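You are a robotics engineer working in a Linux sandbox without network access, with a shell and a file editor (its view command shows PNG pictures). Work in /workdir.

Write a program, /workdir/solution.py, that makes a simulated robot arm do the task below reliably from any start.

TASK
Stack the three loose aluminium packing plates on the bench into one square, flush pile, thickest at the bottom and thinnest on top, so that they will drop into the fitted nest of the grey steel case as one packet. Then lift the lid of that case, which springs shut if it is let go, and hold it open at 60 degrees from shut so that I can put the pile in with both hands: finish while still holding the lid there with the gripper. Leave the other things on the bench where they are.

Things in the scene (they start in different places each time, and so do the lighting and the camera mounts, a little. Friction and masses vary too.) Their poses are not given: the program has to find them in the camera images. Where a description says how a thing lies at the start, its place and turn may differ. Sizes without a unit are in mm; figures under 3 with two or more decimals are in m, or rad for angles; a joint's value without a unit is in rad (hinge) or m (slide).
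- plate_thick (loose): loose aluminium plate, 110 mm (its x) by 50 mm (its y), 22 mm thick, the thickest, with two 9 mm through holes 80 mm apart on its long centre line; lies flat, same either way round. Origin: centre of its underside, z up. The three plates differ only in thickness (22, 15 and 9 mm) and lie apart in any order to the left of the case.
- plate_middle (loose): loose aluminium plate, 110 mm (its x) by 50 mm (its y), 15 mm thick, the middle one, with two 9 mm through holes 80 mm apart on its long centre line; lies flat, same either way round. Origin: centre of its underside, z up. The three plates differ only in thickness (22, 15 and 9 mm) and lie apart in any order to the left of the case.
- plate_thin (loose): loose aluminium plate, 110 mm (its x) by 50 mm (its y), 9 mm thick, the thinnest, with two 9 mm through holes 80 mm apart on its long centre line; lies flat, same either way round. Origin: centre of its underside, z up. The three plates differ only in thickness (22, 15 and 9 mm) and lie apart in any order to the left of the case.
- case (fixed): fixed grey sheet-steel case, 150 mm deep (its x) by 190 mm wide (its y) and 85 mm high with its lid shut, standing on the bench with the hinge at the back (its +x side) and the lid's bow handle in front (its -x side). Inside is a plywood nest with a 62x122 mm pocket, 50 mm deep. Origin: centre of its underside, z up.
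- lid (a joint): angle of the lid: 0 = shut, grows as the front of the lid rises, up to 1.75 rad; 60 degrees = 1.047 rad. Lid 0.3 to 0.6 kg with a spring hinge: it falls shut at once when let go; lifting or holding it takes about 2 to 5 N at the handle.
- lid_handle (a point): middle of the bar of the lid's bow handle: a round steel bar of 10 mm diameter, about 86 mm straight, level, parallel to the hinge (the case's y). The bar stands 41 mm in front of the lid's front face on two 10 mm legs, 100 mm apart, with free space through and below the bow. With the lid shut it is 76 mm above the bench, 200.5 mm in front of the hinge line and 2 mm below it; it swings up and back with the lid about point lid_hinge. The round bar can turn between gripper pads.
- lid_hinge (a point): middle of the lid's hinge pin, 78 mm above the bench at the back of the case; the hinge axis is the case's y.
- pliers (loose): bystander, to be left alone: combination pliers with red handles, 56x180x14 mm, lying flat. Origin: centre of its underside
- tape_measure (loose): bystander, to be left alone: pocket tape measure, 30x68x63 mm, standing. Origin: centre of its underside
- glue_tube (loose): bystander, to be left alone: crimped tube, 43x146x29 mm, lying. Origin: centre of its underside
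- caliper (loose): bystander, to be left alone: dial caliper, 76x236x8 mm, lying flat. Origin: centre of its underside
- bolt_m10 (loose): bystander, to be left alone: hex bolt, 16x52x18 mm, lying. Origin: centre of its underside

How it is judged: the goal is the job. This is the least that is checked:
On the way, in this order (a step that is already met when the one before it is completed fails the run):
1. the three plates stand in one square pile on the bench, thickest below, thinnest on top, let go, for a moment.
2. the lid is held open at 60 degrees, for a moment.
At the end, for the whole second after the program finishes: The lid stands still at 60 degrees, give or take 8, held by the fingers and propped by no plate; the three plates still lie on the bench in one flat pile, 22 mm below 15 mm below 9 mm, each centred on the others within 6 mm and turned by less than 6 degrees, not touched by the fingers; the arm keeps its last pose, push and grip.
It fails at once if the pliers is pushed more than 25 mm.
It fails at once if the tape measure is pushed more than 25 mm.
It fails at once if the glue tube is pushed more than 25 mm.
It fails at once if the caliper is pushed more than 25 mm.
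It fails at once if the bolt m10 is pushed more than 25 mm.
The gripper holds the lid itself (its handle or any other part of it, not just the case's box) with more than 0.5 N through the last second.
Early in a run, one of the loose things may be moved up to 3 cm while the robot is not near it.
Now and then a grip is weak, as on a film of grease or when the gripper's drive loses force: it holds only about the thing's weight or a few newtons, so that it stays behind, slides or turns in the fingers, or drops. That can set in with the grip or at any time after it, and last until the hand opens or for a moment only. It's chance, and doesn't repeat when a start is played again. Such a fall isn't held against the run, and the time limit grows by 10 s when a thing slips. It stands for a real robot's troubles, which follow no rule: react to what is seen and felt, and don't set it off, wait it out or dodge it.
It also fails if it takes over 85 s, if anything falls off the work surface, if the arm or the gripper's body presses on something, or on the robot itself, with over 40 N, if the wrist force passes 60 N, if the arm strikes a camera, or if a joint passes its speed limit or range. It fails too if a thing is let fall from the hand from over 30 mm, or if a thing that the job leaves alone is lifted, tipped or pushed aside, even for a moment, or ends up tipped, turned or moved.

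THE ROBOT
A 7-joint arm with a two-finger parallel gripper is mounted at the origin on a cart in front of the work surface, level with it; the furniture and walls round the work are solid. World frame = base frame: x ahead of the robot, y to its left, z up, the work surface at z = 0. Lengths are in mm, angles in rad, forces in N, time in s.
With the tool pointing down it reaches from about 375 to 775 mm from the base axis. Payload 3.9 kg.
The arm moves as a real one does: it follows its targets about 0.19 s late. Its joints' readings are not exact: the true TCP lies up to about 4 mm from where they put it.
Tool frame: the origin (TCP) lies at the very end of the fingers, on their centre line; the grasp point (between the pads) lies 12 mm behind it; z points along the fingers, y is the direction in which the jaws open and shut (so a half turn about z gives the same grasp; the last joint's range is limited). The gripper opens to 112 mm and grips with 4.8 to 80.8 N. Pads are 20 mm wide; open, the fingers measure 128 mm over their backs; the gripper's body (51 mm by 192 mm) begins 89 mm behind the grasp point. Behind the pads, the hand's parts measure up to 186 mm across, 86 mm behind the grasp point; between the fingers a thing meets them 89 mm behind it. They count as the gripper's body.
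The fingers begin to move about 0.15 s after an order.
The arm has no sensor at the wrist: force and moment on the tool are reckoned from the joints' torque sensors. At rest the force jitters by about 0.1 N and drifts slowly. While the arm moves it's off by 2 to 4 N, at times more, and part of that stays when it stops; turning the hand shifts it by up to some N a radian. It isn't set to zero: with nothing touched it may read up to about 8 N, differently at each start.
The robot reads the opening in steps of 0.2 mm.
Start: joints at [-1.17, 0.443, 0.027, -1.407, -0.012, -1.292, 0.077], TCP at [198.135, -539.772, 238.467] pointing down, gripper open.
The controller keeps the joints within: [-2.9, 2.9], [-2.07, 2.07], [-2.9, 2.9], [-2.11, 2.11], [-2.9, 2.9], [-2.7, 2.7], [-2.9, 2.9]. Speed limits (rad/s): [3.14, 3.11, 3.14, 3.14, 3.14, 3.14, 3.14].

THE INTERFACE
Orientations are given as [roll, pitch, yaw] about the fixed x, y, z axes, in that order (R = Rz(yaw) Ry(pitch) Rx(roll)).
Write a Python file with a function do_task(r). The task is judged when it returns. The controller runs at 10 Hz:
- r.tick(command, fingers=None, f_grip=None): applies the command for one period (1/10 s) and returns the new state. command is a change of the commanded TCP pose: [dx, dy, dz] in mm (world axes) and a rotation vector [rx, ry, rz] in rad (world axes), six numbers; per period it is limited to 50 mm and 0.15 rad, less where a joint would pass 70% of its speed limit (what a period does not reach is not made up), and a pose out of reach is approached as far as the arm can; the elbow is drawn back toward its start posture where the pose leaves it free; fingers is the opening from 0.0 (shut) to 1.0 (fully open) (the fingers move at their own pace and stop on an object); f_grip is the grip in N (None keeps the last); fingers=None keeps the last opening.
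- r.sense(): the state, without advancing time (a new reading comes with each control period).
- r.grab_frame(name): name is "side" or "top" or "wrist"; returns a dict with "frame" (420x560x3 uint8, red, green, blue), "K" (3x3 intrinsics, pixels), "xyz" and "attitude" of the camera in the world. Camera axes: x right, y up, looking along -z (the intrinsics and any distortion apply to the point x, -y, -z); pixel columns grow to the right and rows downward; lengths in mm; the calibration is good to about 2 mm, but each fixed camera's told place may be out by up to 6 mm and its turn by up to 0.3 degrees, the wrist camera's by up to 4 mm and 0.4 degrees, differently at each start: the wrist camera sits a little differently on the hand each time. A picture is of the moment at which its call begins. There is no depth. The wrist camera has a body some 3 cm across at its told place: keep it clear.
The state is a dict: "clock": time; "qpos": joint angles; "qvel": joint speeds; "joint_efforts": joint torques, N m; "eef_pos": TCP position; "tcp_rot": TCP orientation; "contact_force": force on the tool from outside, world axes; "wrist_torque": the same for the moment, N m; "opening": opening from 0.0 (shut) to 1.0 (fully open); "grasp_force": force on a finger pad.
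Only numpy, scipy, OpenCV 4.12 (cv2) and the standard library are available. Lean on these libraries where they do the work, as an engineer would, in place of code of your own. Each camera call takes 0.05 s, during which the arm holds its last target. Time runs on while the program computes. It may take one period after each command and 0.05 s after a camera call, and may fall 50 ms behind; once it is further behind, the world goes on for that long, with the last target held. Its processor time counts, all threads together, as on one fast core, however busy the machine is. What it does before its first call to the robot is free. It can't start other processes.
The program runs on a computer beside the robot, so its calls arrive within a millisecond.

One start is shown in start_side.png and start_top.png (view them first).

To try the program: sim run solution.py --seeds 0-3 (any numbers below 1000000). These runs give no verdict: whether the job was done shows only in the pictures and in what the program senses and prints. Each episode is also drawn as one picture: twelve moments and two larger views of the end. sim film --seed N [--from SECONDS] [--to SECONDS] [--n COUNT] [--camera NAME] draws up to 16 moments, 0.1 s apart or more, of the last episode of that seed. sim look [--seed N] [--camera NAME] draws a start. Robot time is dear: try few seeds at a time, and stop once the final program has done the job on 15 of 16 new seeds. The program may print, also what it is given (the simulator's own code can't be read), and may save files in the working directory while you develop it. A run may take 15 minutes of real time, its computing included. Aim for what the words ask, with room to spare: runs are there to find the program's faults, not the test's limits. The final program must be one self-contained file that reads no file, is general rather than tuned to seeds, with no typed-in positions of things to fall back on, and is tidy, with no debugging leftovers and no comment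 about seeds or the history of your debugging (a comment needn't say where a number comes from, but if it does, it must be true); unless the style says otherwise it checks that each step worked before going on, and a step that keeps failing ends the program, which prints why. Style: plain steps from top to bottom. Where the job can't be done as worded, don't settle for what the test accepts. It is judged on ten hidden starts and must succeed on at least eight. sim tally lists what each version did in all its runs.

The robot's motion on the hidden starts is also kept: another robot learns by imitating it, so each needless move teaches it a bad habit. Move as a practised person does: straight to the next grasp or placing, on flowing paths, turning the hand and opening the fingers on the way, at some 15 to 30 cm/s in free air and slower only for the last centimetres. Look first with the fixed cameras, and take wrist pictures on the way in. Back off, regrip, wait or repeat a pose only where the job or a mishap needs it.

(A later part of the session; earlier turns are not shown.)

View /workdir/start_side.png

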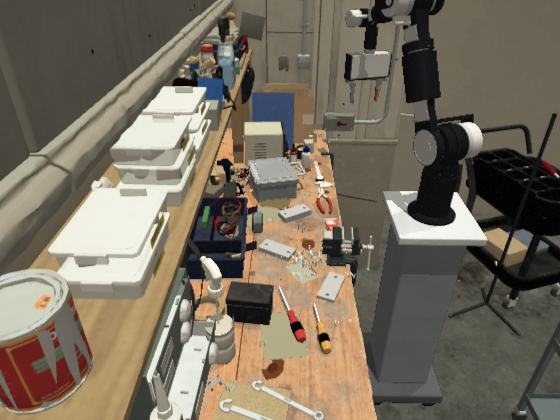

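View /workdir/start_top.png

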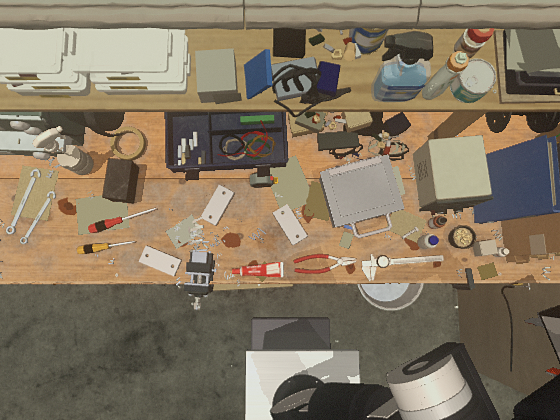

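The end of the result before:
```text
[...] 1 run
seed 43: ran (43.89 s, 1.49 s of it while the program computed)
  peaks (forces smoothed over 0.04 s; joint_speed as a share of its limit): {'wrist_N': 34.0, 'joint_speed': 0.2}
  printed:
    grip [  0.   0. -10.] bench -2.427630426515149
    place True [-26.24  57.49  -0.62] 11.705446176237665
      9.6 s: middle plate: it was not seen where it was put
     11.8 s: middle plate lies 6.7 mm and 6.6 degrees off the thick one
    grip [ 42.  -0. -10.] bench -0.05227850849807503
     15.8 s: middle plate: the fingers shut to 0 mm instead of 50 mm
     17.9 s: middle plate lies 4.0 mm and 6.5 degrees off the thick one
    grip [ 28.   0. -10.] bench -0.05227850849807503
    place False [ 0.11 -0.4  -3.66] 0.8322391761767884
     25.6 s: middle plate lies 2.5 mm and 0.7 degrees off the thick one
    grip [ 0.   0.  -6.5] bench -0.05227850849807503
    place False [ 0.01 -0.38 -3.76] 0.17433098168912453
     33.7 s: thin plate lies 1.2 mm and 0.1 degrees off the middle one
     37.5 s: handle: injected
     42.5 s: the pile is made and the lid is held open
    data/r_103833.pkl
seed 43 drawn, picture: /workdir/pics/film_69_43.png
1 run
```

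```bash
cd /workdir && cat -n solution.py | sed -n 1,480p
```

```bash
cd /workdir && cat -n solution.py | sed -n 481,1000p
```

```bash
cd /workdir && cat ed.py hook.py inj.py an.py; sim tally | tail -30
```

```text
     1	"""Stack three plates into a flush pile, then lift the case's lid and hold it at 60 degrees.
     2	
     3	Lengths are in mm, angles in rad, forces in N, and durations in ticks of 0.1 s.  The pose of a
     4	plate or of the case is (x, y, z, yaw), with z the height of its top face.
     5	"""
     6	import itertools
     7	from dataclasses import dataclass
     8	
     9	import cv2
    10	import numpy as np
    11	from scipy.linalg import block_diag
    12	from scipy.optimize import least_squares
    13	from scipy.signal.windows import tukey
    14	from scipy.spatial.transform import Rotation
    15	
    16	cv2.setNumThreads(1)
    17	
    18	# The things.
    19	PLATE_LENGTH, PLATE_WIDTH = 110.0, 50.0
    20	HOLE_X, HOLE_RADIUS = 40.0, 4.5
    21	THICK, MIDDLE, THIN = 22.0, 15.0, 9.0
    22	CASE_DEPTH, CASE_WIDTH, CASE_HEIGHT = 150.0, 190.0, 85.0
    23	BAR_X, BAR_HEIGHT, BAR_RADIUS, LEG_Y = -CASE_DEPTH / 2 - 41.0, 76.0, 5.0, 50.0
    24	HINGE_BEHIND_BAR, HINGE_ABOVE_BAR = 200.5, 2.0
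    25	LID_ANGLE = np.radians(60)
    26	
    27	# The bench's fixed furniture, to be kept clear of: (centre, size, turn in degrees), height.
    28	OVERHANGS = [(((300, 288.5), (84, 75), 0), 109.0),  # the vice's front jaw
    29	             (((640, 312), (46, 44), 0), 80.0),     # the toolbox's latches
    30	             (((652, 111), (46, 44), 0), 80.0)]
    31	FURNITURE = OVERHANGS + [(((737, 215), (160, 350), 2.5), 83.0),  # the toolbox
    32	                         (((622, 514), (120, 80), -5), 78.0)]    # the black box
    33	SHELF_SAFE_X = 550.0  # farther out than this, a raised hand comes near the shelf
    34	
    35	# The hand.
    36	FULL_OPENING, PLATE_OPENING, RELEASE_OPENING, BAR_OPENING = 112.0, 64.0, 72.0, 34.0
    37	PAD_BOX = ((-9.1, 9.1), (56.9, 59.6), (-50.5, 1.4))  # a red pad of the open hand, as pictured
    38	FINGERS_SIZE = (26, 96)  # both fingers round a plate, seen from above
    39	WIDE_PARTS = (((52, 194), 101.0), ((36, PLATE_OPENING + 76), 92.0))  # size, and height above the TCP
    40	PLATE_GRIP, BAR_GRIP = 35.0, 16.0
    41	LIGHT_GRIP = 12.0   # lets a plate that stands on something slide in the fingers
    42	BAR_DEPTH = 24.0    # how far behind the finger tips the bar is taken
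    43	FINAL_TILT = 0.45   # leans the hand clear of the shelf and puts one finger under the bar
    44	WRIST_RANGE = 2.55  # of the hand's yaw, to either side of the arm's own direction
    45	BLUR_DELAY = 0.005  # seconds by which a blurred picture trails the moving camera
    46	
    47	# Motion.
    48	SPEED, TURN_SPEED = 28.0, 0.11  # per tick
    49	LAG = 2                         # ticks by which the arm follows its targets
    50	CARRY_HEIGHT = 95.0             # of the finger tips, above everything loose on the bench
    51	EASY_RADIUS = 470.0             # paths bow outward rather than pass nearer the base than this
    52	LEANS = ((0, 0), (0, 0.17), (0, -0.17), (0.4, 0), (-0.4, 0))  # ways a fallen plate may lie
    53	GRIP_PLACES = (0, -14, 14, -28, 28, -42, 42)  # along a plate, from its middle
    54	SQUARE_SHIFT, SQUARE_TURN = 3.5, np.radians(2.5)
    55	MAX_PLATE_MOVES, MAX_LID_TRIES = 8, 4
    56	
    57	
    58	class Failure(Exception):
    59	    """A step that cannot be completed."""
    60	
    61	
    62	class Mishap(Exception):
    63	    """A step went wrong and can be tried again."""
    64	
    65	
    66	# ---------------------------------------------------------------- geometry
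    67	
    68	def wrap(angle, period=2 * np.pi):
    69	    return (angle + period / 2) % period - period / 2
    70	
    71	
    72	def box(xs, ys, zs):
    73	    return np.array(list(itertools.product(xs, ys, zs)), float)
    74	
    75	
    76	def turned(points, yaw):
    77	    c, s = np.cos(yaw), np.sin(yaw)
    78	    return np.asarray(points, float) @ np.array([[c, s, 0], [-s, c, 0], [0, 0, 1]])
    79	
    80	
    81	def placed(points, pose):
    82	    """Points of a thing's own frame, in the world."""
    83	    return turned(points, pose[3]) + pose[:3]
    84	
    85	
    86	def local(points, pose):
    87	    """Points of the world, in a thing's own frame."""
    88	    return turned(points - pose[:3], -pose[3])
    89	
    90	
    91	def difference(a, b):
    92	    """Level distance and turn between two plate poses."""
    93	    return np.linalg.norm(a[:2] - b[:2]), abs(wrap(a[3] - b[3], np.pi))
    94	
    95	
    96	def tool_frame(state):
    97	    return state["eef_pos"], Rotation.from_euler("xyz", state["tcp_rot"]).as_matrix()
    98	
    99	
   100	def footprint(pose, size=(PLATE_LENGTH, PLATE_WIDTH)):
   101	    return tuple(pose[:2]), size, np.degrees(pose[3])
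   102	
   103	
   104	def overlap(a, b):
   105	    """The area that two footprints share."""
   106	    return cv2.intersectConvexConvex(cv2.boxPoints(a), cv2.boxPoints(b))[0]
   107	
   108	
   109	def lined_up(pose, yaw, along=0.0):
   110	    """The hand's pose `along` a plate from its middle, lined up with it nearest to `yaw`."""
   111	    yaw += wrap(pose[3] - yaw, np.pi)
   112	    return np.r_[pose[:3] + turned([along, 0, 0], yaw), yaw]
   113	
   114	
   115	def bearing(point):
   116	    return np.arctan2(point[1], point[0])
   117	
   118	
   119	def facing(yaw, tilt=0.0):
   120	    """The hand's orientation: pointing down, then tilted about the tool's x axis."""
   121	    return Rotation.from_euler("xyz", [np.pi + tilt, 0, yaw])
   122	
   123	
   124	def rectangle(x0, x1, y0, y1):
   125	    return np.array([[x0, y0, 0], [x1, y0, 0], [x1, y1, 0], [x0, y1, 0]], float)
   126	
   127	
   128	def hole(x):
   129	    a = -np.arange(8) * np.pi / 4
   130	    return np.c_[x + HOLE_RADIUS * np.cos(a), HOLE_RADIUS * np.sin(a), 0 * a]
   131	
   132	
   133	# Shapes seen from above: polygons, each filled (1) or cut out (0).
   134	PLATE_OUTLINE = rectangle(-PLATE_LENGTH / 2, PLATE_LENGTH / 2, -PLATE_WIDTH / 2, PLATE_WIDTH / 2)
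   135	PLATE_SHAPE = [(PLATE_OUTLINE, 1), (hole(-HOLE_X), 0), (hole(HOLE_X), 0)]
   136	HANDLE_SHAPE = [(rectangle(BAR_X - BAR_RADIUS, -CASE_DEPTH / 2, -LEG_Y - BAR_RADIUS, LEG_Y + BAR_RADIUS), 1),
   137	                (rectangle(BAR_X + BAR_RADIUS, -CASE_DEPTH / 2, -LEG_Y + BAR_RADIUS, LEG_Y - BAR_RADIUS), 0)]
   138	CASE_SHAPE = HANDLE_SHAPE + [
   139	    (rectangle(-CASE_DEPTH / 2, BAR_X + HINGE_BEHIND_BAR, -CASE_WIDTH / 2, CASE_WIDTH / 2), 1)]
   140	PLATE_BULK = box((-57, 57), (-27, 27), (-MIDDLE, 0))  # what a held plate hides
   141	BAR = np.array([BAR_X, 0, BAR_HEIGHT - CASE_HEIGHT])
   142	
   143	
   144	@dataclass(eq=False)
   145	class Plate:
   146	    name: str
   147	    thickness: float
   148	    pose: np.ndarray
   149	    lean: tuple = (0.0, 0.0)  # roll and pitch, after a fall against another plate
   150	    fresh: bool = False  # whether the wrist camera has measured `pose`
   151	    at_rest: bool = False  # whether it did so from straight above, after letting go of it
   152	
   153	    def outline(self):
   154	        return placed(np.linspace(PLATE_OUTLINE, np.roll(PLATE_OUTLINE, -1, 0), 7)[1:].reshape(-1, 3), self.pose)
   155	
   156	
   157	# ---------------------------------------------------------------- pictures
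   158	
   159	class View:
   160	    """A camera, its picture if one was taken, and a mask of the pixels the hand leaves clear."""
   161	
   162	    def __init__(self, K, eye, axes, image=None):
   163	        self.K, self.eye, self.axes = K, eye, axes
   164	        self.image = None if image is None else image.astype(np.float32)
   165	        self.clear = np.ones((420, 560), np.float32)
   166	
   167	    @classmethod
   168	    def of(cls, shot):
   169	        axes = Rotation.from_euler("xyz", shot["attitude"]).as_matrix() * [1, -1, -1]
   170	        return cls(np.array(shot["K"]), np.array(shot["xyz"], float), axes, shot["frame"])
   171	
   172	    def project(self, points):
   173	        q = (points - self.eye) @ (self.axes @ self.K.T)
   174	        return q[..., :2] / q[..., 2:]
   175	
   176	    def hide(self, points):
   177	        cv2.fillConvexPoly(self.clear, cv2.convexHull(self.project(points).round().astype(np.int32)), 0.0)
   178	
   179	    def shows(self, points):
   180	        """Which of a two-dimensional array of world points are in plain view."""
   181	        return cv2.remap(self.clear, np.float32(self.project(points)), None, cv2.INTER_LINEAR) > 0.99
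   182	
   183	    def colours(self, points):
   184	        return cv2.remap(self.image, np.float32(self.project(points)), None, cv2.INTER_LINEAR,
   185	                         borderMode=cv2.BORDER_REPLICATE)
   186	
   187	
   188	class WristCamera:
   189	    """The wrist camera, calibrated on the red pads of the open hand."""
   190	
   191	    def __init__(self, arm):
   192	        self.arm = arm
   193	        tcp, tool = tool_frame(arm.state)
   194	        told = View.of(arm.robot.grab_frame("wrist"))
   195	        self.K = told.K
   196	        self.told_eye, self.told_axes = (told.eye - tcp) @ tool, tool.T @ told.axes
   197	        redness = cv2.resize((told.image[..., 0] + 8) / (told.image[..., 1] + 8), None, fx=3, fy=3)
   198	        blobs, _ = cv2.findContours(np.uint8(redness > 2), cv2.RETR_EXTERNAL, cv2.CHAIN_APPROX_NONE)
   199	        blobs = [blob for blob in blobs if len(blob) > 200]
   200	        if len(blobs) < 2:
   201	            raise Failure("the wrist camera does not show the finger pads")
   202	        pads = []
   203	        for side in (-1, 1):
   204	            corners = box(*PAD_BOX) * [1, side, 1]
   205	            centre = tuple(3 * told.project(tcp + tool @ corners.mean(0)))
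   206	            blob = max(blobs, key=lambda b: cv2.pointPolygonTest(b, centre, True))
   207	            outline = (blob[::6, 0] + 0.5) / 3 - 0.5
   208	            pads.append((corners, outline[outline[:, 1] < outline[:, 1].max() - 4]))
   209	
   210	        def mount(error):
   211	            return self.told_eye + error[:3], Rotation.from_rotvec(error[3:]).as_matrix() @ self.told_axes
   212	
   213	        def misfit(error):
   214	            view, gaps = View(self.K, *mount(error)), [error[:3] / 2.0, error[3:] / 0.0035]
   215	            for corners, outline in pads:
   216	                uv = view.project(corners)
   217	                hull = uv[cv2.convexHull(np.float32(uv), returnPoints=False)[:, 0]]
   218	                sides = np.roll(hull, -1, 0) - hull
   219	                normals = sides[:, ::-1] * [1, -1] / np.linalg.norm(sides, axis=1)[:, None]
   220	                gaps.append((outline @ normals.T - (hull * normals).sum(1)).max(1))
   221	            return np.concatenate(gaps)
   222	
   223	        self.eye, self.axes = mount(least_squares(misfit, np.zeros(6), loss="soft_l1",
   224	                                                  x_scale="jac", max_nfev=20).x)
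   225	
   226	    def view(self, tcp, tool, image=None):
   227	        """The view from this tool frame, with the hand masked."""
   228	        view = View(self.K, tcp + tool @ self.eye, tool @ self.axes, image)
   229	        half = self.arm.opening / 2
   230	        finger = np.r_[box((-12, 12), (half - 1, half + 10), [1]), box((-16, 16), (half - 1, half + 50), [-80])]
   231	        for part in (finger, finger * [1, -1, 1], box((-40, 26), (-150, 150), [-101])):
   232	            view.hide(tcp + part @ tool.T)
   233	        return view
   234	
   235	    def picture(self):
   236	        """Take a picture.  Returns its view and the hand's (x, y, z, yaw) at that moment."""
   237	        told = View.of(self.arm.robot.grab_frame("wrist"))
   238	        tool = told.axes @ self.told_axes.T
   239	        tcp = told.eye - tool @ self.told_eye
   240	        next_tcp, next_tool = tool_frame(self.arm.robot.sense())
   241	        back = -BLUR_DELAY / 0.05  # as a share of the motion during the camera call
   242	        tcp = tcp + back * (next_tcp - tcp)
   243	        tool = Rotation.from_rotvec(back * Rotation.from_matrix(next_tool @ tool.T).as_rotvec()).as_matrix() @ tool
   244	        return self.view(tcp, tool, told.image), np.r_[tcp, np.arctan2(tool[1, 0], tool[0, 0])]
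   245	
   246	    def prospects(self, points, load=None):
   247	        """The share of `points` in view now and after each planned tick, and the worth of that view.
   248	
   249	        `load` is the pose, relative to the hand, of a plate that it holds.
   250	        """
   251	        shares, worths = [], []
   252	        for pose in self.arm.course():
   253	            view = self.view(pose[:3], facing(*pose[3:]).as_matrix())
   254	            if load is not None:
   255	                view.hide(placed(placed(PLATE_BULK, load), pose))
   256	            shares.append(view.shows(points[None]).mean())
   257	            worths.append(shares[-1] / (250 + np.linalg.norm(points.mean(0) - pose[:3])))
   258	        return np.array(shares), np.array(worths)
   259	
   260	
   261	# ---------------------------------------------------------------- finding shapes in a picture
   262	
   263	def search(view, shape, centre, reach, yaws, cell):
   264	    """Score level places and turns of a pale shape within `reach` (x, y) of `centre`.
   265	
   266	    The score is the share of the shape's outline across which the picture turns from pale metal
   267	    to something darker or browner.  Returns poses and their scores, the best first.
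   268	    """
   269	    half = int(max(np.linalg.norm(polygon, axis=1).max() for polygon, _ in shape) / cell) + 3
   270	    nx, ny = (np.broadcast_to(reach, 2) / cell).astype(int) + half
   271	    x, y = np.meshgrid(np.arange(-nx, nx + 1) * cell, np.arange(-ny, ny + 1) * cell)
   272	    grid = np.dstack([x, y, 0 * x]) + centre[:3]
   273	    colour, near = view.colours(grid), np.ones((3, 3))
   274	    pale = cv2.GaussianBlur(np.log(colour[..., 2] + 10) - 0.5 * np.log(colour[..., 0] + 10), (0, 0), 0.7)
   275	    gy, gx = np.gradient(pale)
   276	    weight = (np.minimum(cv2.dilate(colour[..., 2], near) / 100, 1)
   277	              * cv2.erode(np.float32(view.shows(grid)), near) / np.sqrt(gx ** 2 + gy ** 2 + 0.04 ** 2))
   278	    inflow = -np.float32(np.gradient(gx * weight, axis=1) + np.gradient(gy * weight, axis=0))
   279	    perimeter = sum(cv2.arcLength(np.float32(polygon[:, :2]), True) for polygon, _ in shape) / cell
   280	    scores = []
   281	    for yaw in yaws:
   282	        mask = np.zeros((3 * (2 * half + 1),) * 2, np.float32)
   283	        for polygon, fill in shape:
   284	            corners = (turned(polygon, yaw)[:, :2] / cell + half) * 3 + 1
   285	            cv2.fillPoly(mask, [(corners * 16).round().astype(np.int32)], fill, shift=4)
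   286	        mask = cv2.resize(mask, None, fx=1 / 3, fy=1 / 3, interpolation=cv2.INTER_AREA)
   287	        scores.append(cv2.matchTemplate(inflow, mask, cv2.TM_CCORR) / perimeter)
   288	    poses = np.dstack([grid[half:-half, half:-half], np.asarray(yaws)[np.argmax(scores, 0)]]).reshape(-1, 4)
   289	    scores = np.max(scores, 0).ravel()
   290	    order = np.argsort(-scores)
   291	    return poses[order], scores[order]
   292	
   293	
   294	BLUE, BROWN = 0, 1  # the cue going outward across an edge: blue falls, or red gains on blue
   295	GLARE = 0.3         # pixels by which bright metal looks larger than it is
   296	
   297	
   298	def edge(start, end, count, cue):
   299	    """Short pieces of a straight edge, as rows of middle (3), outward normal (3), half run (3), cue."""
   300	    start, end = np.array(start, float), np.array(end, float)
   301	    run = (end - start) / count
   302	    normal = np.array([run[1], -run[0], 0]) / np.linalg.norm(run)
   303	    return [np.concatenate([start + (i + 0.5) * run, normal, 0.4 * run, [cue]]) for i in range(count)]
   304	
   305	
   306	def plate_edges(pose, eye, thickness, stacked=False, lean=(0.0, 0.0)):
   307	    """Edges of a plate of this thickness as seen from `eye`, in its own frame.
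   308	
   309	    The ends of a stacked plate merge with those of the plates below, so its holes count instead.
   310	    """
   311	    tilted = Rotation.from_euler("xy", lean).as_matrix()
   312	    eye, pieces = local(eye, pose) @ tilted, []
   313	    for start, end, count in zip(PLATE_OUTLINE, np.roll(PLATE_OUTLINE, -1, 0), (9, 5, 9, 5)):
   314	        side_shows = np.cross(end - start, eye - start)[2] < 0
   315	        drop = np.array([0, 0, thickness * side_shows])
   316	        pieces += edge(start, end, count, BLUE)
   317	        if not (stacked and (side_shows or count == 5)):
   318	            pieces += edge(start - drop, end - drop, count, BROWN)
   319	    for rim, _ in PLATE_SHAPE[1:]:
   320	        for start, end in zip(rim, np.roll(rim, -1, 0)):
   321	            pieces += edge(start, end, 1, BLUE) * (2 if stacked else 1)
   322	    return np.array(pieces) @ block_diag(tilted.T, tilted.T, tilted.T, 1)
   323	
   324	
   325	def handle_edges(pose, eye):
   326	    """Outline of the handle's bar and legs as seen from `eye`, in the case's frame."""
   327	    eye, pieces = local(eye, pose), []
   328	    rods = [(BAR - [0, 38, 0], BAR + [0, 38, 0], 8)]
   329	    rods += [(BAR + [12, y, 0], BAR + [32, y, 0], 3) for y in (-LEG_Y, LEG_Y)]
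   330	    for start, end, count in rods:
   331	        for piece in edge(start, end, count, BLUE):
   332	            normal = np.cross(piece[6:9], eye - piece[:3])
   333	            normal /= np.linalg.norm(normal)
   334	            pieces += [np.concatenate([piece[:3] + BAR_RADIUS * n, n, piece[6:9], [cue]])
   335	                       for n in (normal, -normal) for cue in (BLUE, BROWN)]
   336	    return np.array(pieces)
   337	
   338	
   339	def edge_profiles(view, pieces, pose, offsets):
   340	    """For each piece: its pixel, its normal in the picture, its cue's strength at these pixel
   341	    offsets along that normal, and whether it is in plain view."""
   342	    middle = placed(pieces[:, :3], pose)
   343	    normal, run = turned(pieces[:, 3:6], pose[3]), turned(pieces[:, 6:9], pose[3])
   344	    uv = view.project(middle)
   345	    along = view.project(middle + run) - uv
   346	    across = along[:, ::-1] * [1, -1] / np.linalg.norm(along, axis=1)[:, None]
   347	    rate = ((view.project(middle + normal) - uv) * across).sum(1, keepdims=True)
   348	    points = (middle[:, None, None] + (normal / np.abs(rate))[:, None, None] * offsets[:, None, None]
   349	              + run[:, None, None] * np.linspace(-1, 1, 5)[:, None])
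   350	    rows = points.reshape(len(pieces), -1, 3)
   351	    colour = view.colours(rows).reshape(points.shape).mean(2)
   352	    red, blue = colour[..., 0], colour[..., 2]
   353	    signal = np.where(pieces[:, 9:] == BLUE, -blue, red - 1.1 * blue)
   354	    strength = np.gradient(signal, offsets, axis=1) / (colour.mean((1, 2))[:, None] + 20)
   355	    return uv, across * np.sign(rate), strength, view.shows(rows).all(1)
   356	
   357	
   358	@dataclass
   359	class Fit:
   360	    pose: np.ndarray
   361	    found: int    # pieces of edge found where the pose puts them
   362	    sound: bool   # whether they are enough to trust it
   363	
   364	
   365	def fit(view, pieces, start, slack, spans=(5, 3, 2)):
   366	    """Fit a pose to the picture's edges; `slack` is how far each part of `start` may be off."""
   367	    pose, slack, rows = start, np.array(slack, float), np.arange(len(pieces))
   368	    for span in spans:
   369	        offsets = np.arange(-span - 0.5, span + 0.6, 0.5)
   370	        uv, across, strength, clear = edge_profiles(view, pieces, pose, offsets)
   371	        before, at, after = strength[:, :-2], strength[:, 1:-1], strength[:, 2:]
   372	        crest = (at >= before) & (at >= after) & (at > 0.025)
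   373	        peak = np.argmax(crest * at * np.exp(-0.5 * (offsets[1:-1] / span) ** 2), 1)
   374	        before, at, after = before[rows, peak], at[rows, peak], after[rows, peak]
   375	        shift = offsets[1 + peak] + 0.25 * (after - before) / np.maximum(2 * at - before - after, 1e-6)
   376	        use = clear & crest[rows, peak]
   377	        seen = uv + across * (shift - GLARE)[:, None]
   378	
   379	        def gaps(p):
   380	            return ((view.project(placed(pieces[use, :3], p)) - seen[use]) * across[use]).sum(1)
   381	
   382	        def misfit(p):
   383	            gap = gaps(p) / 0.6
   384	            return np.concatenate([np.sign(gap) * np.sqrt(np.log1p(gap ** 2)), (p - start) / slack])
   385	
   386	        pose = least_squares(misfit, pose, x_scale=slack, max_nfev=6).x
   387	    good = pieces[use][np.abs(gaps(pose)) < 1.0]
   388	    facing = (np.abs(good[:, 3:5]) > 0.7).sum(0)
   389	    return Fit(pose, len(good), len(good) >= max(16, 0.5 * clear.sum()) and facing.min() >= 4)
   390	
   391	
   392	# ---------------------------------------------------------------- the fixed cameras
   393	
   394	def find_case(top):
   395	    """The case's pose, searched for over the bench in front of the robot."""
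   396	    poses, scores = search(top, CASE_SHAPE, np.array([575.0, 0.0, CASE_HEIGHT - 3]), (200, 450),
   397	                           np.radians(np.arange(-48, 49, 3)), 3.0)
   398	    if scores[0] < 0.35:
   399	        raise Failure("the case does not show in the top picture")
   400	    rough = np.r_[poses[0, :2], CASE_HEIGHT, poses[0, 3]]
   401	    return fit(top, handle_edges(rough, top.eye), rough, (4, 4, 0.01, 0.02), (1.5, 1.5)).pose
   402	
   403	
   404	def find_plates(top, case):
   405	    """Poses of the three best plate shapes to the left of the case, all taken at middle height."""
   406	    poses, scores = search(top, PLATE_SHAPE, np.array([530.0, case[1] + 430, MIDDLE]), (200, 340),
   407	                           np.radians(np.arange(0, 180, 4)), 2.5)
   408	    found = []
   409	    for pose in poses[scores > 0.35]:
   410	        if not any(overlap(footprint(pose, (PLATE_LENGTH - 8, PLATE_WIDTH - 8)), footprint(other)) for other in found):
   411	            found.append(fit(top, plate_edges(pose, top.eye, MIDDLE), pose, (5, 5, 0.01, 0.1), (2, 1.5)).pose)
   412	            if len(found) == 3:
   413	                return found
   414	    raise Failure(f"only {len(found)} of the three plates show in the top picture")
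   415	
   416	
   417	def sort_by_thickness(poses, top, side):
   418	    """The thick, middle and thin plate, in the order that best explains the side picture."""
   419	    offsets = np.arange(-12, 12.1, 0.25)
   420	    shifts = np.arange(-7, 7.1, 0.25)  # of the whole picture, for the cameras' calibration errors
   421	    shifts = np.dstack(np.meshgrid(shifts, shifts))
   422	    lifted, support = {}, {}
   423	    for (i, pose), thickness in itertools.product(enumerate(poses), (THICK, MIDDLE, THIN)):
   424	        ray = pose[:3] - top.eye
   425	        pose = lifted[i, thickness] = pose + np.r_[ray * (thickness - pose[2]) / ray[2], 0]
   426	        pieces = plate_edges(pose, side.eye, thickness)
   427	        _, across, strength, _ = edge_profiles(side, pieces, pose, offsets)
   428	        index = np.round((shifts @ across.T - offsets[0]) / 0.25).astype(int)
   429	        score = np.tanh(strength / 0.3)[np.arange(len(pieces)), index].sum(2)
   430	        support[i, thickness] = cv2.dilate(score, np.ones((3, 3)))
   431	    orders = [list(zip(order, (THICK, MIDDLE, THIN))) for order in itertools.permutations(range(3))]
   432	    best = max(orders, key=lambda order: sum(support[key] for key in order).max())
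   433	    return [Plate(name, key[1], lifted[key]) for name, key in zip(("thick", "middle", "thin"), best)]
   434	
   435	
   436	# ---------------------------------------------------------------- the arm
   437	
   438	class Arm:
   439	    """Moves the hand by overlapping smooth strokes.
   440	
   441	    The hand's pose is (x, y, z, yaw, tilt).  `plan` holds its change for each coming tick.
   442	    """
   443	
   444	    def __init__(self, robot):
   445	        self.robot = robot
   446	        self.state = robot.sense()
   447	        self.pose = np.r_[self.state["eef_pos"], self.state["tcp_rot"][2], 0.0]
   448	        self.trail = [self.pose] * LAG
   449	        self.plan = np.zeros((0, 5))
   450	        self.fingers, self.grip = FULL_OPENING, PLATE_GRIP
   451	        self.held = None  # the width of what is between the fingers
   452	        self.forces = [self.state["contact_force"]]
   453	
   454	    @property
   455	    def goal(self):
   456	        return self.pose + self.plan.sum(0)
   457	
   458	    @property
   459	    def opening(self):
   460	        return self.state["opening"] * FULL_OPENING
   461	
   462	    def course(self):
   463	        """Where the hand is now and will be after each planned tick."""
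   464	        return np.vstack([self.trail, self.pose, self.pose + np.cumsum(self.plan, 0)])[:len(self.plan) + 1]
   465	
   466	    def resting_force(self):
   467	        return np.median(self.forces[-5:], axis=0)
   468	
   469	    def step_to(self, pose):
   470	        turn = facing(*pose[3:]) * facing(*self.pose[3:]).inv()
   471	        self.state = self.robot.tick(np.r_[pose[:3] - self.pose[:3], turn.as_rotvec()],
   472	                                     fingers=self.fingers / FULL_OPENING, f_grip=self.grip)
   473	        self.trail, self.pose = self.trail[1:] + [self.pose], pose
   474	        self.forces.append(self.state["contact_force"])
   475	        if self.held and self.opening < self.held - 4:
   476	            raise Mishap("it slipped from the fingers")
   477	
   478	    def tick(self, count=1):
   479	        for _ in range(count):
   480	            change, self.plan = self.plan[:1].sum(0), self.plan[1:]
```

```text
   481	            self.step_to(self.pose + change)
   482	
   483	    def let_go_and_brake(self, opening):
   484	        self.fingers, self.held = opening, None
   485	        self.plan = self.plan[:1].sum(0) * np.array([[0.7], [0.4], [0.15]])
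   486	
   487	    def stroke(self, change, ticks, delay=0, bow=np.zeros(5)):
   488	        """Lay a stroke with smooth ends over those already planned; `bow` bends its middle."""
   489	        speeds = tukey(ticks + 2, min(1.0, 9 / (ticks + 1)))[:-1]
   490	        share = np.cumsum(speeds) / speeds.sum()
   491	        self.plan = np.pad(self.plan, ((0, max(0, delay + ticks - len(self.plan))), (0, 0)))
   492	        self.plan[delay:delay + ticks] += np.diff(np.outer(share, change)
   493	                                                  + np.outer(4 * share * (1 - share), bow), axis=0)
   494	
   495	    @staticmethod
   496	    def ticks_for(distance, turn=0.0):
   497	        cruise = max(abs(distance) / SPEED, abs(turn) / TURN_SPEED)
   498	        return max(3, int(np.ceil(cruise + min(3.5, 2 * np.sqrt(cruise)))))
   499	
   500	    def to_height(self, z, ticks=None, delay=0):
   501	        change = z - self.goal[2]
   502	        self.stroke([0, 0, change, 0, 0], ticks or self.ticks_for(change), delay)
   503	
   504	    def lower_to(self, z):
   505	        """Plan the last, slower descent to this height.  Returns the ticks it takes."""
   506	        ticks = 5 + int(abs(self.goal[2] - z) / 13)
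   507	        self.to_height(z, ticks)
   508	        return ticks
   509	
   510	    def to_above(self, point, yaw, ticks=0, delay=0):
   511	        """Plan a level stroke to above this point, hand upright.  Returns the tick at which it ends."""
   512	        goal = self.goal
   513	        change = np.r_[point[:2], goal[2], yaw, 0] - goal
   514	        middle = goal[:2] + change[:2] / 2
   515	        radius = min(EASY_RADIUS, (np.linalg.norm(goal[:2]) + np.linalg.norm(point[:2])) / 2)
   516	        bow = middle * max(0.0, radius / np.linalg.norm(middle) - 1)
   517	        length = np.hypot(np.linalg.norm(change[:2]), 3 * np.linalg.norm(bow))
   518	        ticks = max(ticks, self.ticks_for(length, np.abs(change[3:]).max()))
   519	        self.stroke(change, ticks, delay, np.r_[bow, 0, 0, 0])
   520	        return delay + ticks
   521	
   522	    def travel(self, point, yaw, clearance):
   523	        """Plan one arch: up to `clearance`, across, and down to `point` as the crossing ends."""
   524	        if np.linalg.norm(self.goal[:2] - point[:2]) < 8 and abs(yaw - self.goal[3]) < 0.1:
   525	            clearance = point[2]
   526	        if self.goal[2] < clearance:
   527	            self.to_height(clearance)
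   528	        heights = self.pose[2] + np.r_[0, np.cumsum(self.plan[:, 2])]
   529	        end = self.to_above(point, yaw, delay=int(np.argmax(heights >= clearance - 45)))
   530	        ticks = self.ticks_for(1.4 * (self.goal[2] - point[2])) + 1
   531	        self.to_height(point[2], ticks, max(0, end + 2 - ticks))
   532	
   533	    @staticmethod
   534	    def yaw_choices(point, yaw):
   535	        """The hand's yaws that line it up with `yaw` at this point, within the wrist's range."""
   536	        nearest = wrap(yaw - bearing(point), np.pi)
   537	        return [bearing(point) + y for y in nearest + np.array([-np.pi, 0, np.pi]) if abs(y) < WRIST_RANGE]
   538	
   539	    def feel_down(self, expected):
   540	        """Run the planned descent until it ends or meets something.  True if it met something.
   541	
   542	        In the slow last millimetres above the `expected` height the grip eases and a light touch counts.
   543	        """
   544	        rest = self.resting_force()[2]
   545	        while len(self.plan):
   546	            self.tick()
   547	            z = self.state["eef_pos"][2]
   548	            near = z < expected + 4
   549	            if near:
   550	                self.grip = LIGHT_GRIP
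   551	            if self.state["contact_force"][2] - rest > (5.5 if near else 9):
   552	                self.plan = np.array([[0, 0, z + 0.3 - self.pose[2], 0, 0]])
   553	                return True
   554	        return False
   555	
   556	    def close_on(self, width, grip):
   557	        """Shut the fingers until they stand still, and check that they hold this width."""
   558	        self.fingers, self.grip = 0.0, grip
   559	        self.tick(2)
   560	        for _ in range(12):
   561	            before = self.opening
   562	            self.tick()
   563	            if abs(self.opening - before) < 0.5 and (self.state["grasp_force"] > 1 or self.opening < 2):
   564	                break
   565	        if abs(self.opening - width) > 3:
   566	            raise Mishap(f"the fingers shut to {self.opening:.0f} mm instead of {width:.0f} mm")
   567	        self.held = width
   568	
   569	    def open(self, opening):
   570	        """Open the fingers until they are clear of what they held."""
   571	        self.fingers, self.held = opening, None
   572	        for _ in range(12):
   573	            self.tick()
   574	            if self.opening > opening - 14:
   575	                return
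   576	
   577	
   578	# ---------------------------------------------------------------- the job
   579	
   580	def finger_spots(hand):
   581	    return [np.r_[placed([0, side * (PLATE_OPENING / 2 + 3), 0], hand), hand[3]] for side in (-1, 1)]
   582	
   583	
   584	def way_out(pose):
   585	    """The level shift that takes a plate at this pose out from under any overhang."""
   586	    for shift in (0, 15, -15, 30, -30, 45, -45):
   587	        outline = footprint(pose + [shift, 0, 0, 0], (PLATE_LENGTH + 6, PLATE_WIDTH + 6))
   588	        if not any(overlap(outline, overhang) for overhang, _ in OVERHANGS):
   589	            break
   590	    return np.array([shift, 0.0, 0.0])
   591	
   592	
   593	class Job:
   594	    def __init__(self, robot):
   595	        self.arm = Arm(robot)
   596	        self.top, side = View.of(robot.grab_frame("top")), View.of(robot.grab_frame("side"))
   597	        self.camera = WristCamera(self.arm)
   598	        self.case = find_case(self.top)
   599	        self.plates = sort_by_thickness(find_plates(self.top, self.case), self.top, side)
   600	        self.obstacles = FURNITURE + [(footprint(self.case, (CASE_DEPTH + 10, CASE_WIDTH + 10)), CASE_HEIGHT)]
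   601	        self.bench = 0.0  # the bench's height as the arm reckons it
   602	
   603	    def say(self, text):
   604	        print(f"{self.arm.state['clock']:5.1f} s: {text}")
   605	
   606	    # ---- looking
   607	
   608	    def measure(self, plate, view, height_slack=0.3):
   609	        """Measure a plate near its last known pose.  True if it was seen."""
   610	        known = plate.pose
   611	        poses, _ = search(view, PLATE_SHAPE, known, 45, known[3] + np.radians(np.arange(-18, 19, 3)), 2.0)
   612	        starts = [known, poses[0]]
   613	        stacked = known[2] > self.bench + plate.thickness + 5 and not any(plate.lean)
   614	        if stacked:
   615	            starts += [np.r_[placed([x, 0, 0], known), known[3]] for x in (-6, -3, 3, 6)]
   616	        pieces = plate_edges(known, view.eye, plate.thickness, stacked, plate.lean)
   617	        fits = [fit(view, pieces, start, (4, 4, height_slack, 0.05), (3, 2)) for start in starts]
   618	        best = max(fits, key=lambda f: f.found + 3 * (f is fits[0]))
   619	        if best.sound:
   620	            plate.pose, plate.fresh = best.pose, True
   621	        return best.sound
   622	
   623	    def refresh(self, plate, view):
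   624	        """Measure a plate on the move, which overrules a measurement at rest only if it has shifted."""
   625	        known, at_rest = plate.pose, plate.at_rest
   626	        if self.measure(plate, view) and at_rest:
   627	            if difference(known, plate.pose)[0] < 5:
   628	                plate.pose = known
   629	            else:
   630	                plate.at_rest = False
   631	        return plate.fresh
   632	
   633	    def set_bench(self, height):
   634	        """Take this as the bench's height, and move all known heights with it."""
   635	        change = np.clip(height, -4, 4) - self.bench
   636	        self.bench += change
   637	        for pose in [self.case] + [plate.pose for plate in self.plates]:
   638	            pose[2] += change
   639	
   640	    def fly_in(self, points, look, aim, load=None):
   641	        """Run the planned travel to its last ticks, steering by pictures of the target's `points`.
   642	
   643	        `look` is called when the target first comes into full view, and again at the best view.
   644	        If it has not seen the target by then, it gets a last chance as the hand arrives.
   645	        """
   646	        arm, seen, to_beat, worths = self.arm, False, None, []
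   647	        while len(arm.plan) > (3 if seen else 0):
   648	            arm.tick()
   649	            if len(worths) != len(arm.plan) + 1:
   650	                shares, worths = self.camera.prospects(points(), load)
   651	            first = to_beat is None and shares[0] > 0.9 and len(arm.plan) < 18
   652	            best = shares[0] > 0.4 and worths[0] >= max(worths[:max(1, len(worths) - 3)].max(), to_beat or 0)
   653	            if first or best:
   654	                to_beat = 0.0
   655	                if look():
   656	                    point, yaw = aim()
   657	                    far = np.linalg.norm(point[:2] - arm.goal[:2]) > 5 or abs(yaw - arm.goal[3]) > 0.05
   658	                    arm.to_above(point, yaw, max(len(arm.plan) - 2, 6 if far else 3))
   659	                    seen, to_beat = True, worths[0] * (1.0 if far else 1.05)
   660	            shares, worths = shares[1:], worths[1:]
   661	        return seen
   662	
   663	    def candidates(self, plate, view):
   664	        """Sound fits of a lost plate round where it was last known, each with its lean."""
   665	        others = [p for p in self.plates if p is not plate]
   666	        for floor in [self.bench] + [p.pose[2] for p in others if difference(p.pose, plate.pose)[0] < 150]:
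   667	            centre = np.r_[plate.pose[:2], floor + plate.thickness]
   668	            poses, _ = search(view, PLATE_SHAPE, centre, 140, np.radians(np.arange(0, 180, 5)), 2.5)
   669	            for _ in range(4):
   670	                start = lined_up(poses[0], self.arm.goal[3])
   671	                poses = poses[np.linalg.norm(poses[:, :2] - start[:2], axis=1) > 30]
   672	                touching = any(overlap(footprint(start, (120, 60)), footprint(p.pose)) for p in others)
   673	                for lean in LEANS if touching else LEANS[:1]:
   674	                    result = fit(view, plate_edges(start, view.eye, plate.thickness, lean=lean), start, (5, 5, 6, 0.1))
   675	                    is_other = any(difference(result.pose, p.pose)[0] < (25 if p.fresh else 45)
   676	                                   and result.pose[2] < p.pose[2] + plate.thickness / 2 for p in others)
   677	                    if result.sound and not is_other and result.pose[2] > self.bench + plate.thickness - 6:
   678	                        yield result, lean
   679	
   680	    def find_again(self, plate):
   681	        """Find a plate that has slipped from the fingers or is not where it was expected."""
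   682	        arm = self.arm
   683	        for back, height in ((0, None), (0, 200), (90, 200), (-90, 200)):
   684	            if height:
   685	                x, y, _ = plate.pose[:3] - turned([back, 0, 0], arm.goal[3])
   686	                arm.travel(np.array([min(x, SHELF_SAFE_X), y, height]), arm.goal[3], height)
   687	            arm.tick(len(arm.plan) + 1)
   688	            found = list(self.candidates(plate, self.camera.picture()[0]))
   689	            if found:
   690	                best, plate.lean = max(found, key=lambda f: f[0].found - 3 * any(f[1]))
   691	                plate.pose, plate.fresh = best.pose, True
   692	                if abs(plate.pose[2] - plate.thickness - self.bench) < 4 and not any(plate.lean):
   693	                    plate.pose[2] = self.bench + plate.thickness
   694	                return
   695	        raise Failure(f"the {plate.name} plate cannot be found again")
   696	
   697	    # ---- moving about
   698	
   699	    def headroom(self, start, end):
   700	        """The height at which the fingers and a plate in them clear the obstacles along a line."""
   701	        line = np.linspace(start[:2], end[:2], 20)
   702	        return max([top + 15 for outline, top in self.obstacles
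   703	                    if any(cv2.pointPolygonTest(cv2.boxPoints(outline), tuple(p), True) > -65 for p in line)],
   704	                   default=0.0)
   705	
   706	    def approach(self, point, yaw, hover):
   707	        """Plan the travel to `hover` above a point, or higher if an obstacle stands near it."""
   708	        z = max(point[2] + hover, self.headroom(point, point))
   709	        self.arm.travel(np.r_[point[:2], z], yaw, max(CARRY_HEIGHT, z, self.headroom(self.arm.goal, point)))
   710	
   711	    # ---- plates
   712	
   713	    def choose_grip(self, plate, base, yaws, clutter):
   714	        """The hand's pose for the grip: at the plate's middle, unless something is in the way."""
   715	        def judge(along):
   716	            hand, at_base = lined_up(plate.pose, yaws[0], along), lined_up(base.pose, yaws[1], along)
   717	            depth = min([plate.thickness - 2.5, 10.0] + [
   718	                plate.pose[2] - self.bench + height - top for size, height in WIDE_PARTS
   719	                for outline, top in self.obstacles if overlap(footprint(hand, size), outline)])
   720	            area = sum(overlap(footprint(pose, FINGERS_SIZE), outline)
   721	                       for pose in (hand, at_base) for outline, _ in self.obstacles)
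   722	            area += sum(overlap(footprint(finger, (26, 16)), footprint(other.pose))
   723	                        for finger in finger_spots(hand) for other in self.plates
   724	                        if other is not plate and other.pose[2] > plate.pose[2] - depth - 1)
   725	            return abs(along) / 60 + clutter[along] + area / 20 + max(0, 6 - depth), depth, hand
   726	
   727	        _, depth, hand = min(map(judge, GRIP_PLACES), key=lambda verdict: verdict[0])
   728	        if depth < 2.5:
   729	            raise Failure(f"the vice keeps the hand from the {plate.name} plate")
   730	        return hand - [0, 0, depth, 0]
   731	
   732	    def clutter(self, hand):
   733	        """How much of the fingers' landing spots is black or bright red in the top picture."""
   734	        patch = box(range(-12, 13, 3), range(-6, 7, 3), [0])
   735	        red, green, _ = self.top.colours(np.array([placed(patch, f) for f in finger_spots(hand)])).T
   736	        return 2 * np.mean((np.maximum(red, green) < 60) | ((red > 3.5 * green) & (red > 120)))
   737	
   738	    def choose_yaws(self, plate, base):
   739	        """The hand's yaws at `plate` and `base`: little turning, and `base` in view on the carry."""
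   740	        arm, way = self.arm, base.pose[:3] - plate.pose[:3]
   741	        now = arm.goal[3] - bearing(arm.goal) + bearing(plate.pose)
   742	
   743	        def cost(yaws):
   744	            pick, place = yaws
   745	            blind = not base.fresh and turned(way, -(pick + place) / 2)[0] < -0.2 * np.linalg.norm(way)
   746	            # A half turn between two placings would double the hand's own errors.
   747	            reversed_ = base.at_rest and abs(place - base.pose[3]) > np.pi / 2
   748	            return abs(pick - now) + 1.5 * abs(place - pick) + 5 * (blind or reversed_)
   749	        return min(itertools.product(arm.yaw_choices(plate.pose, plate.pose[3]),
   750	                                     arm.yaw_choices(base.pose, base.pose[3])), key=cost)
   751	
   752	    def pick(self, plate, base, yaws):
   753	        """Grip a plate across its width.  Returns its pose relative to the hand."""
   754	        arm = self.arm
   755	        clutter = {along: self.clutter(lined_up(plate.pose, yaws[0], along)) for along in GRIP_PLACES}
   756	        first = not any(p.fresh for p in self.plates)
   757	
   758	        def aim():
   759	            hand = self.choose_grip(plate, base, yaws, clutter)
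   760	            return hand[:3], hand[3]
   761	
   762	        def look():
   763	            seen = self.measure(plate, self.camera.picture()[0], 2.0 if first else 0.3)
   764	            if seen and first:  # the plate's size in the picture tells the bench's height
   765	                height, plate.pose[2] = plate.pose[2] - plate.thickness, self.bench + plate.thickness
   766	                self.set_bench(height)
   767	            return seen
   768	
   769	        arm.fingers = PLATE_OPENING
   770	        self.approach(*aim(), hover=53)
   771	        if not self.fly_in(plate.outline, look, aim):
   772	            raise Mishap("it was not seen on the way in")
   773	        z = aim()[0][2]
   774	        print('grip',local(aim()[0],plate.pose),'bench',self.bench) #DBG
   775	        beside = [other.pose[2] for other in self.plates if other is not plate and other.pose[2] > z - 1
   776	                  and overlap(footprint(arm.goal[:4], (22, PLATE_OPENING + 20)), footprint(other.pose))]
   777	        if beside:  # a finger may land on another plate
   778	            ticks = arm.lower_to(max(beside) + 8)
   779	            arm.to_height(z, int(max(beside) + 12 - z), delay=ticks - 2)
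   780	        else:
   781	            arm.lower_to(z)
   782	        if arm.feel_down(max(beside + [z])) and arm.state["eef_pos"][2] > plate.pose[2] - 1:
   783	            raise Mishap("a finger met something beside it")
   784	        arm.to_height(arm.goal[2] + 0.8, 2, delay=1)  # so that the shut fingers do not press it down
   785	        arm.close_on(PLATE_WIDTH, LIGHT_GRIP)
   786	        x, _, z = turned(plate.pose[:3] - arm.state["eef_pos"], -arm.goal[3])
   787	        arm.grip = PLATE_GRIP
   788	        return np.array([x, 0, z, 0])
   789	
   790	    def put_on(self, plate, base, load, yaw):
   791	        """Carry the plate, held at `load` relative to the hand, onto `base` and let it go."""
   792	        arm = self.arm
   793	
   794	        def aim():
   795	            square = lined_up(base.pose, yaw)[3] - load[3]
   796	            return base.pose[:3] + [0, 0, plate.thickness] - turned(load[:3], square), square
   797	
   798	        def aim_beside():
   799	            return aim()[0] + way_out(base.pose), aim()[1]
   800	
   801	        def look():
   802	            view, hand = self.camera.picture()
   803	            held = np.r_[placed(load[:3], hand), hand[3] + load[3]]
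   804	            held = fit(view, plate_edges(held, view.eye, plate.thickness), held, (4, 1, 2, 0.01), (9, 3, 2))
   805	            if held.sound:
   806	                print('load',load,local(held.pose[:3], hand),held.pose[3]-hand[3]) #DBG
   807	                x, y, z = local(held.pose[:3], hand)
   808	                if abs(z - load[2]) < 3:  # a second opinion on the bench's height, not a slide
   809	                    z = (z + load[2]) / 2
   810	                    self.set_bench(self.bench + z - load[2])
   811	                load[:] = x, y, z, held.pose[3] - hand[3]
   812	            view.hide(placed(placed(PLATE_BULK, load), hand))
   813	            return self.refresh(base, view)
   814	
   815	        if way_out(plate.pose).any():
   816	            arm.to_height(arm.goal[2] + 25, 4)
   817	            arm.tick(arm.to_above(arm.goal[:3] + way_out(plate.pose), arm.goal[3], 5, delay=2) - 2)
   818	        self.approach(*aim_beside(), hover=22)
   819	        self.fly_in(base.outline, look, aim_beside, load)
   820	        if not base.fresh:  # the hand or its load hid the base all the way
   821	            for aside in ((-90, 0, 0), (-40, 90, 0), (-40, -100, 0)):
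   822	                self.approach(aim()[0] + turned(aside, yaw), yaw, hover=100)
   823	                arm.tick(len(arm.plan))
   824	                if look():
   825	                    break
   826	            else:
   827	                raise Failure(f"the {base.name} plate cannot be seen well enough to stack on it")
   828	            self.approach(*aim_beside(), hover=22)
   829	            arm.tick(len(arm.plan) - 3)
   830	        point, square = aim()
   831	        ticks = arm.lower_to(point[2] + 5)
   832	        if way_out(base.pose).any():
   833	            ticks = arm.to_above(point, square, 6, delay=ticks - 3) + 2
   834	        arm.to_height(point[2] - 5, 13, delay=ticks - 3)
   835	        t=arm.feel_down(point[2])
   836	        print('place',t,arm.state['eef_pos']-point,arm.state['contact_force'][2]-arm.resting_force()[2]) #DBG
   837	        plate.pose, plate.lean = np.r_[base.pose[:2], base.pose[2] + plate.thickness, square], (0.0, 0.0)
   838	        arm.open(RELEASE_OPENING)
   839	
   840	    def move(self, plate, base):
   841	        """Move a plate onto `base` and measure where it came to lie, whatever happened on the way."""
   842	        arm = self.arm
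   843	        try:
   844	            yaws = self.choose_yaws(plate, base)
   845	            load = self.pick(plate, base, yaws)
   846	            self.put_on(plate, base, load, yaws[1])
   847	            arm.to_height(CARRY_HEIGHT + 25, 7)
   848	            arm.tick(5)
   849	            if not self.measure(plate, self.camera.picture()[0]):
   850	                raise Mishap("it was not seen where it was put")
   851	        except Mishap as mishap:
   852	            self.say(f"{plate.name} plate: {mishap}")
   853	            if arm.held:
   854	                plate.pose[:2] = arm.state["eef_pos"][:2]
   855	            arm.let_go_and_brake(PLATE_OPENING)
   856	            self.find_again(plate)
   857	        plate.at_rest = True
   858	        shift, turn = difference(plate.pose, base.pose)
   859	        self.say(f"{plate.name} plate lies {shift:.1f} mm and {np.degrees(turn):.1f} degrees off the {base.name} one")
   860	
   861	    def stack_plates(self):
   862	        thick, middle, thin = self.plates
   863	        spare = Plate("spare", 0.0, thin.pose - [0, 0, THIN, 0], fresh=True)
   864	
   865	        def is_square(plate, base):
   866	            shift, turn = difference(plate.pose, base.pose)
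   867	            rise = plate.pose[2] - base.pose[2]
   868	            return shift < SQUARE_SHIFT and turn < SQUARE_TURN and abs(rise - plate.thickness) < 5
   869	
   870	        for moves in itertools.count():
   871	            if is_square(middle, thick) and is_square(thin, middle):
   872	                return
   873	            if moves == MAX_PLATE_MOVES:
   874	                raise Failure(f"the pile is not square after {moves} moves")
   875	            if is_square(middle, thick):
   876	                self.move(thin, middle)
   877	            elif thin.pose[2] > middle.pose[2] and overlap(footprint(thin.pose), footprint(middle.pose)):
   878	                self.move(thin, spare)
   879	            else:
   880	                self.move(middle, thick)
   881	
   882	    # ---- the lid
   883	
   884	    def measure_handle(self):
   885	        """Measure the handle with the wrist camera.  True if it was seen."""
   886	        known, view, down = self.case, self.camera.picture()[0], np.array([0, 0, BAR[2], 0])
   887	        poses, _ = search(view, HANDLE_SHAPE, known + down, 20, known[3] + np.radians([-2, 0, 2]), 2.0)
   888	        result = fit(view, handle_edges(known, view.eye), poses[0] - down, (4, 4, 0.5, 0.02))
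   889	        if result.sound:
   890	            self.case = result.pose
   891	        return result.sound
   892	
   893	    def grip_handle(self):
   894	        """Come down on the bar with one finger through the bow."""
   895	        arm = self.arm
   896	        yaw = min(arm.yaw_choices(placed(BAR, self.case), self.case[3] + np.pi / 2),
   897	                  key=lambda y: abs(y - arm.goal[3]))
   898	
   899	        def aim():
   900	            return placed(BAR, self.case), yaw + wrap(self.case[3] + np.pi / 2 - yaw, np.pi)
   901	
   902	        arm.travel(aim()[0] + [0, 0, 40], yaw, CASE_HEIGHT + 45)
   903	        arm.tick(3)
   904	        arm.fingers = BAR_OPENING
   905	        if not self.fly_in(lambda: placed(handle_edges(self.case, self.top.eye)[:, :3], self.case),
   906	                           self.measure_handle, aim):
   907	            self.say("the wrist camera did not make out the handle; going by the top picture")
   908	        arm.lower_to(aim()[0][2] - BAR_DEPTH)
   909	        if arm.feel_down(-np.inf):
   910	            raise Mishap("a finger met something at the handle")
   911	        arm.tick()
   912	        rest = arm.resting_force()
   913	        arm.close_on(2 * BAR_RADIUS, BAR_GRIP)
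   914	        return rest
   915	
   916	    def swing_lid(self, rest):
   917	        """Take the bar along its arc, yielding to any pull toward or away from the hinge."""
   918	        arm = self.arm
   919	        yaw = arm.pose[3]
   920	        back, up = turned([1, 0, 0], self.case[3]), np.array([0, 0, 1.0])
   921	        bar = arm.pose[:3] + BAR_DEPTH * up
   922	        hinge = bar + HINGE_BEHIND_BAR * back + HINGE_ABOVE_BAR * up
   923	        lean = FINAL_TILT * np.sign(np.sin(self.case[3] - yaw))
   924	        speeds = np.r_[tukey(26, 0.6)[1:], np.zeros(5)]
   925	        for share in np.cumsum(speeds) / speeds.sum():
   926	            c, s = np.cos(share * LID_ANGLE), np.sin(share * LID_ANGLE)
   927	            outward, lid_up = s * up - c * back, c * up + s * back
   928	            pull = (arm.state["contact_force"] - rest) @ outward
   929	            hinge = hinge + outward * np.clip(0.04 * (pull - np.clip(pull, -4, 4)), -1.5, 1.5)
   930	            bar = hinge + HINGE_BEHIND_BAR * outward - HINGE_ABOVE_BAR * lid_up
   931	            tilt = lean * share ** 1.5
   932	            depth = BAR_DEPTH - BAR_RADIUS * (share * LID_ANGLE + abs(tilt)) / 2  # it part rolls, part slides
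   933	            arm.step_to(np.r_[bar + facing(yaw, tilt).apply([0, 0, depth]), yaw, tilt])
   934	
   935	    def hold_lid_open(self):
   936	        arm = self.arm
   937	        for _ in range(MAX_LID_TRIES):
   938	            try:
   939	                self.swing_lid(self.grip_handle())
   940	                if arm.opening > 2 * BAR_RADIUS + 3 or arm.state["grasp_force"] < BAR_GRIP / 3:
   941	                    self.say("the grip on the bar is weak; gripping again while the lower finger carries it")
   942	                    arm.open(max(arm.opening + 10, BAR_OPENING))
   943	                    arm.close_on(2 * BAR_RADIUS, BAR_GRIP)
   944	                return
   945	            except Mishap as mishap:
   946	                self.say(f"handle: {mishap}")
   947	                arm.let_go_and_brake(BAR_OPENING)
   948	        raise Failure(f"the lid is not open after {MAX_LID_TRIES} tries")
   949	
   950	
   951	def do_task(r):
   952	    try:
   953	        job = Job(r)
   954	        job.stack_plates()
   955	        job.hold_lid_open()
   956	        job.say("the pile is made and the lid is held open")
   957	    except Failure as failure:
   958	        print(f"Stopped: {failure}")
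```

```text
s=open('solution.py').read()
def rep(a,b):
    global s
    assert s.count(a)==1,(a,s.count(a)); s=s.replace(a,b)
def between(a,b,new):
    global s
    i=s.index(a);j=s.index(b,i); s=s[:i]+new+s[j:]
def save(): open('solution.py','w').write(s)


_do=do_task; np.set_printoptions(precision=2,suppress=True)
_fit=fit
def do_task(r):
    import pickle,time
    global fit
    L=dict(t=[],f=[],fit=[])
    class W:
        def sense(s): return r.sense()
        def tick(s,c,**k):
            st=r.tick(c,**k); L['t'].append((c,k,st)); return st
        def grab_frame(s,n):
            f=r.grab_frame(n); L['f'].append((n,r.sense(),f)); return f
    def fit(view,pieces,start,*a):
        o=_fit(view,pieces,start,*a); L['fit'].append((len(L['f'])-1,o.pose.copy(),o.found,bool(o.sound),view.project(placed(pieces[:,:3],o.pose))))
        return o
    try:
        _do(W())
        L['end']=r.grab_frame('side'),r.grab_frame('top')
    finally:
        name='data/r_%d.pkl'%int(L['f'][0][2]['xyz'][1]*1000); print(name)
        pickle.dump(L,open(name,'wb'))

_put=Job.put_on; _n=[0]
def put_on(self,plate,base,load,yaw):
    _n[0]+=1
    if _n[0]==1:
        old=self.arm.feel_down
        def fd(e):
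            a=self.arm; a.to_above(a.goal[:3]+turned(OFF,yaw),a.goal[3],4); a.feel_down=old; return old(e)
        self.arm.feel_down=fd
    _put(self,plate,base,load,yaw)
Job.put_on=put_on
_step=Arm.step_to; _k=[0]
def step_to(self,pose):
    if self.held==10 and pose[2]>130 and not _k[0]: _k[0]=1; raise Mishap('injected')
    _step(self,pose)
Arm.step_to=step_to
import sys,pickle,numpy as np,cv2
np.set_printoptions(precision=1,suppress=True,linewidth=200)
L=pickle.load(open('data/r_%s.pkl'%sys.argv[1],'rb'))
if 't' in sys.argv[2]:
  for c,k,s in L['t']: print('%5.2f'%s['clock'],c[:3],s['eef_pos'],'%.2f'%s['tcp_rot'][2],s['contact_force'],'%.1f %.1f'%(s['opening']*112,s['grasp_force']),'q4 %.2f q7 %.2f'%(s['qpos'][3],s['qpos'][6]))
ims={}
for i,p,n,ok,uv in L['fit']:
    nm,s,f=L['f'][i]
    if 'f' in sys.argv[2]: print(i,'%.2f'%s['clock'],s['eef_pos'],p[:3],'%.1f'%np.degrees(p[3]),n,ok)
    if i>2:
        im=ims.setdefault(i,f['frame'][:320,:,::-1].copy()); cv2.putText(im,'%d %.1f'%(i,s['clock']),(5,315),0,.6,(255,255,0),1)
        for q in uv.round().astype(int): cv2.circle(im,tuple(q.tolist()),1,(0,200,0) if ok else (255,0,255),-1)
t=list(ims.values())[:24]
while len(t)%4:t.append(t[0]*0)
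cv2.imwrite('m0.png',np.vstack([np.hstack(t[i:i+4]) for i in range(0,len(t),4)]))
versions 1-4: 39 runs
version 5, dev.py: 3 runs, on seeds 0,8,11; peak wrist force 60 N, highest fall 0 mm, largest shift of a thing to be left alone 1 mm
version 6, ex.py: 1 runs, on seeds 8; peak wrist force 30 N, highest fall 0 mm, largest shift of a thing to be left alone 1 mm
version 7, ex.py: 1 runs, on seeds 0; peak wrist force 13 N, highest fall 0 mm, largest shift of a thing to be left alone 0 mm
version 8, dev.py: 4 runs, on seeds 8,11,20-21; peak wrist force 29 N, highest fall 0 mm, largest shift of a thing to be left alone 1 mm
version 9, ex.py: 4 runs, on seeds 0,3,11,21; peak wrist force 55 N, highest fall 0 mm, largest shift of a thing to be left alone 1 mm
version 10, dev.py: 4 runs, on seeds 3,18,23,30; peak wrist force 46 N, highest fall 0 mm, largest shift of a thing to be left alone 1 mm
version 11, dev.py: 5 runs, on seeds 23,40-43; peak wrist force 35 N, highest fall 24 mm, largest shift of a thing to be left alone 1 mm
version 12, dev.py: 4 runs, on seeds 13,25,28,31; peak wrist force 25 N, highest fall 0 mm, largest shift of a thing to be left alone 1 mm
version 13, dev2.py: 1 runs, on seeds 41; peak wrist force 16 N, highest fall 0 mm, largest shift of a thing to be left alone 0 mm
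version 14, dev3.py: 1 runs, on seeds 43; peak wrist force 12 N, highest fall 0 mm, largest shift of a thing to be left alone 0 mm
version 15, dev2.py: 1 runs, on seeds 44; peak wrist force 48 N, highest fall 4 mm, largest shift of a thing to be left alone 0 mm
version 16, dev3.py: 1 runs, on seeds 43; peak wrist force 34 N, highest fall 3 mm, largest shift of a thing to be left alone 0 mm
The program as it stands hasn't run.
```

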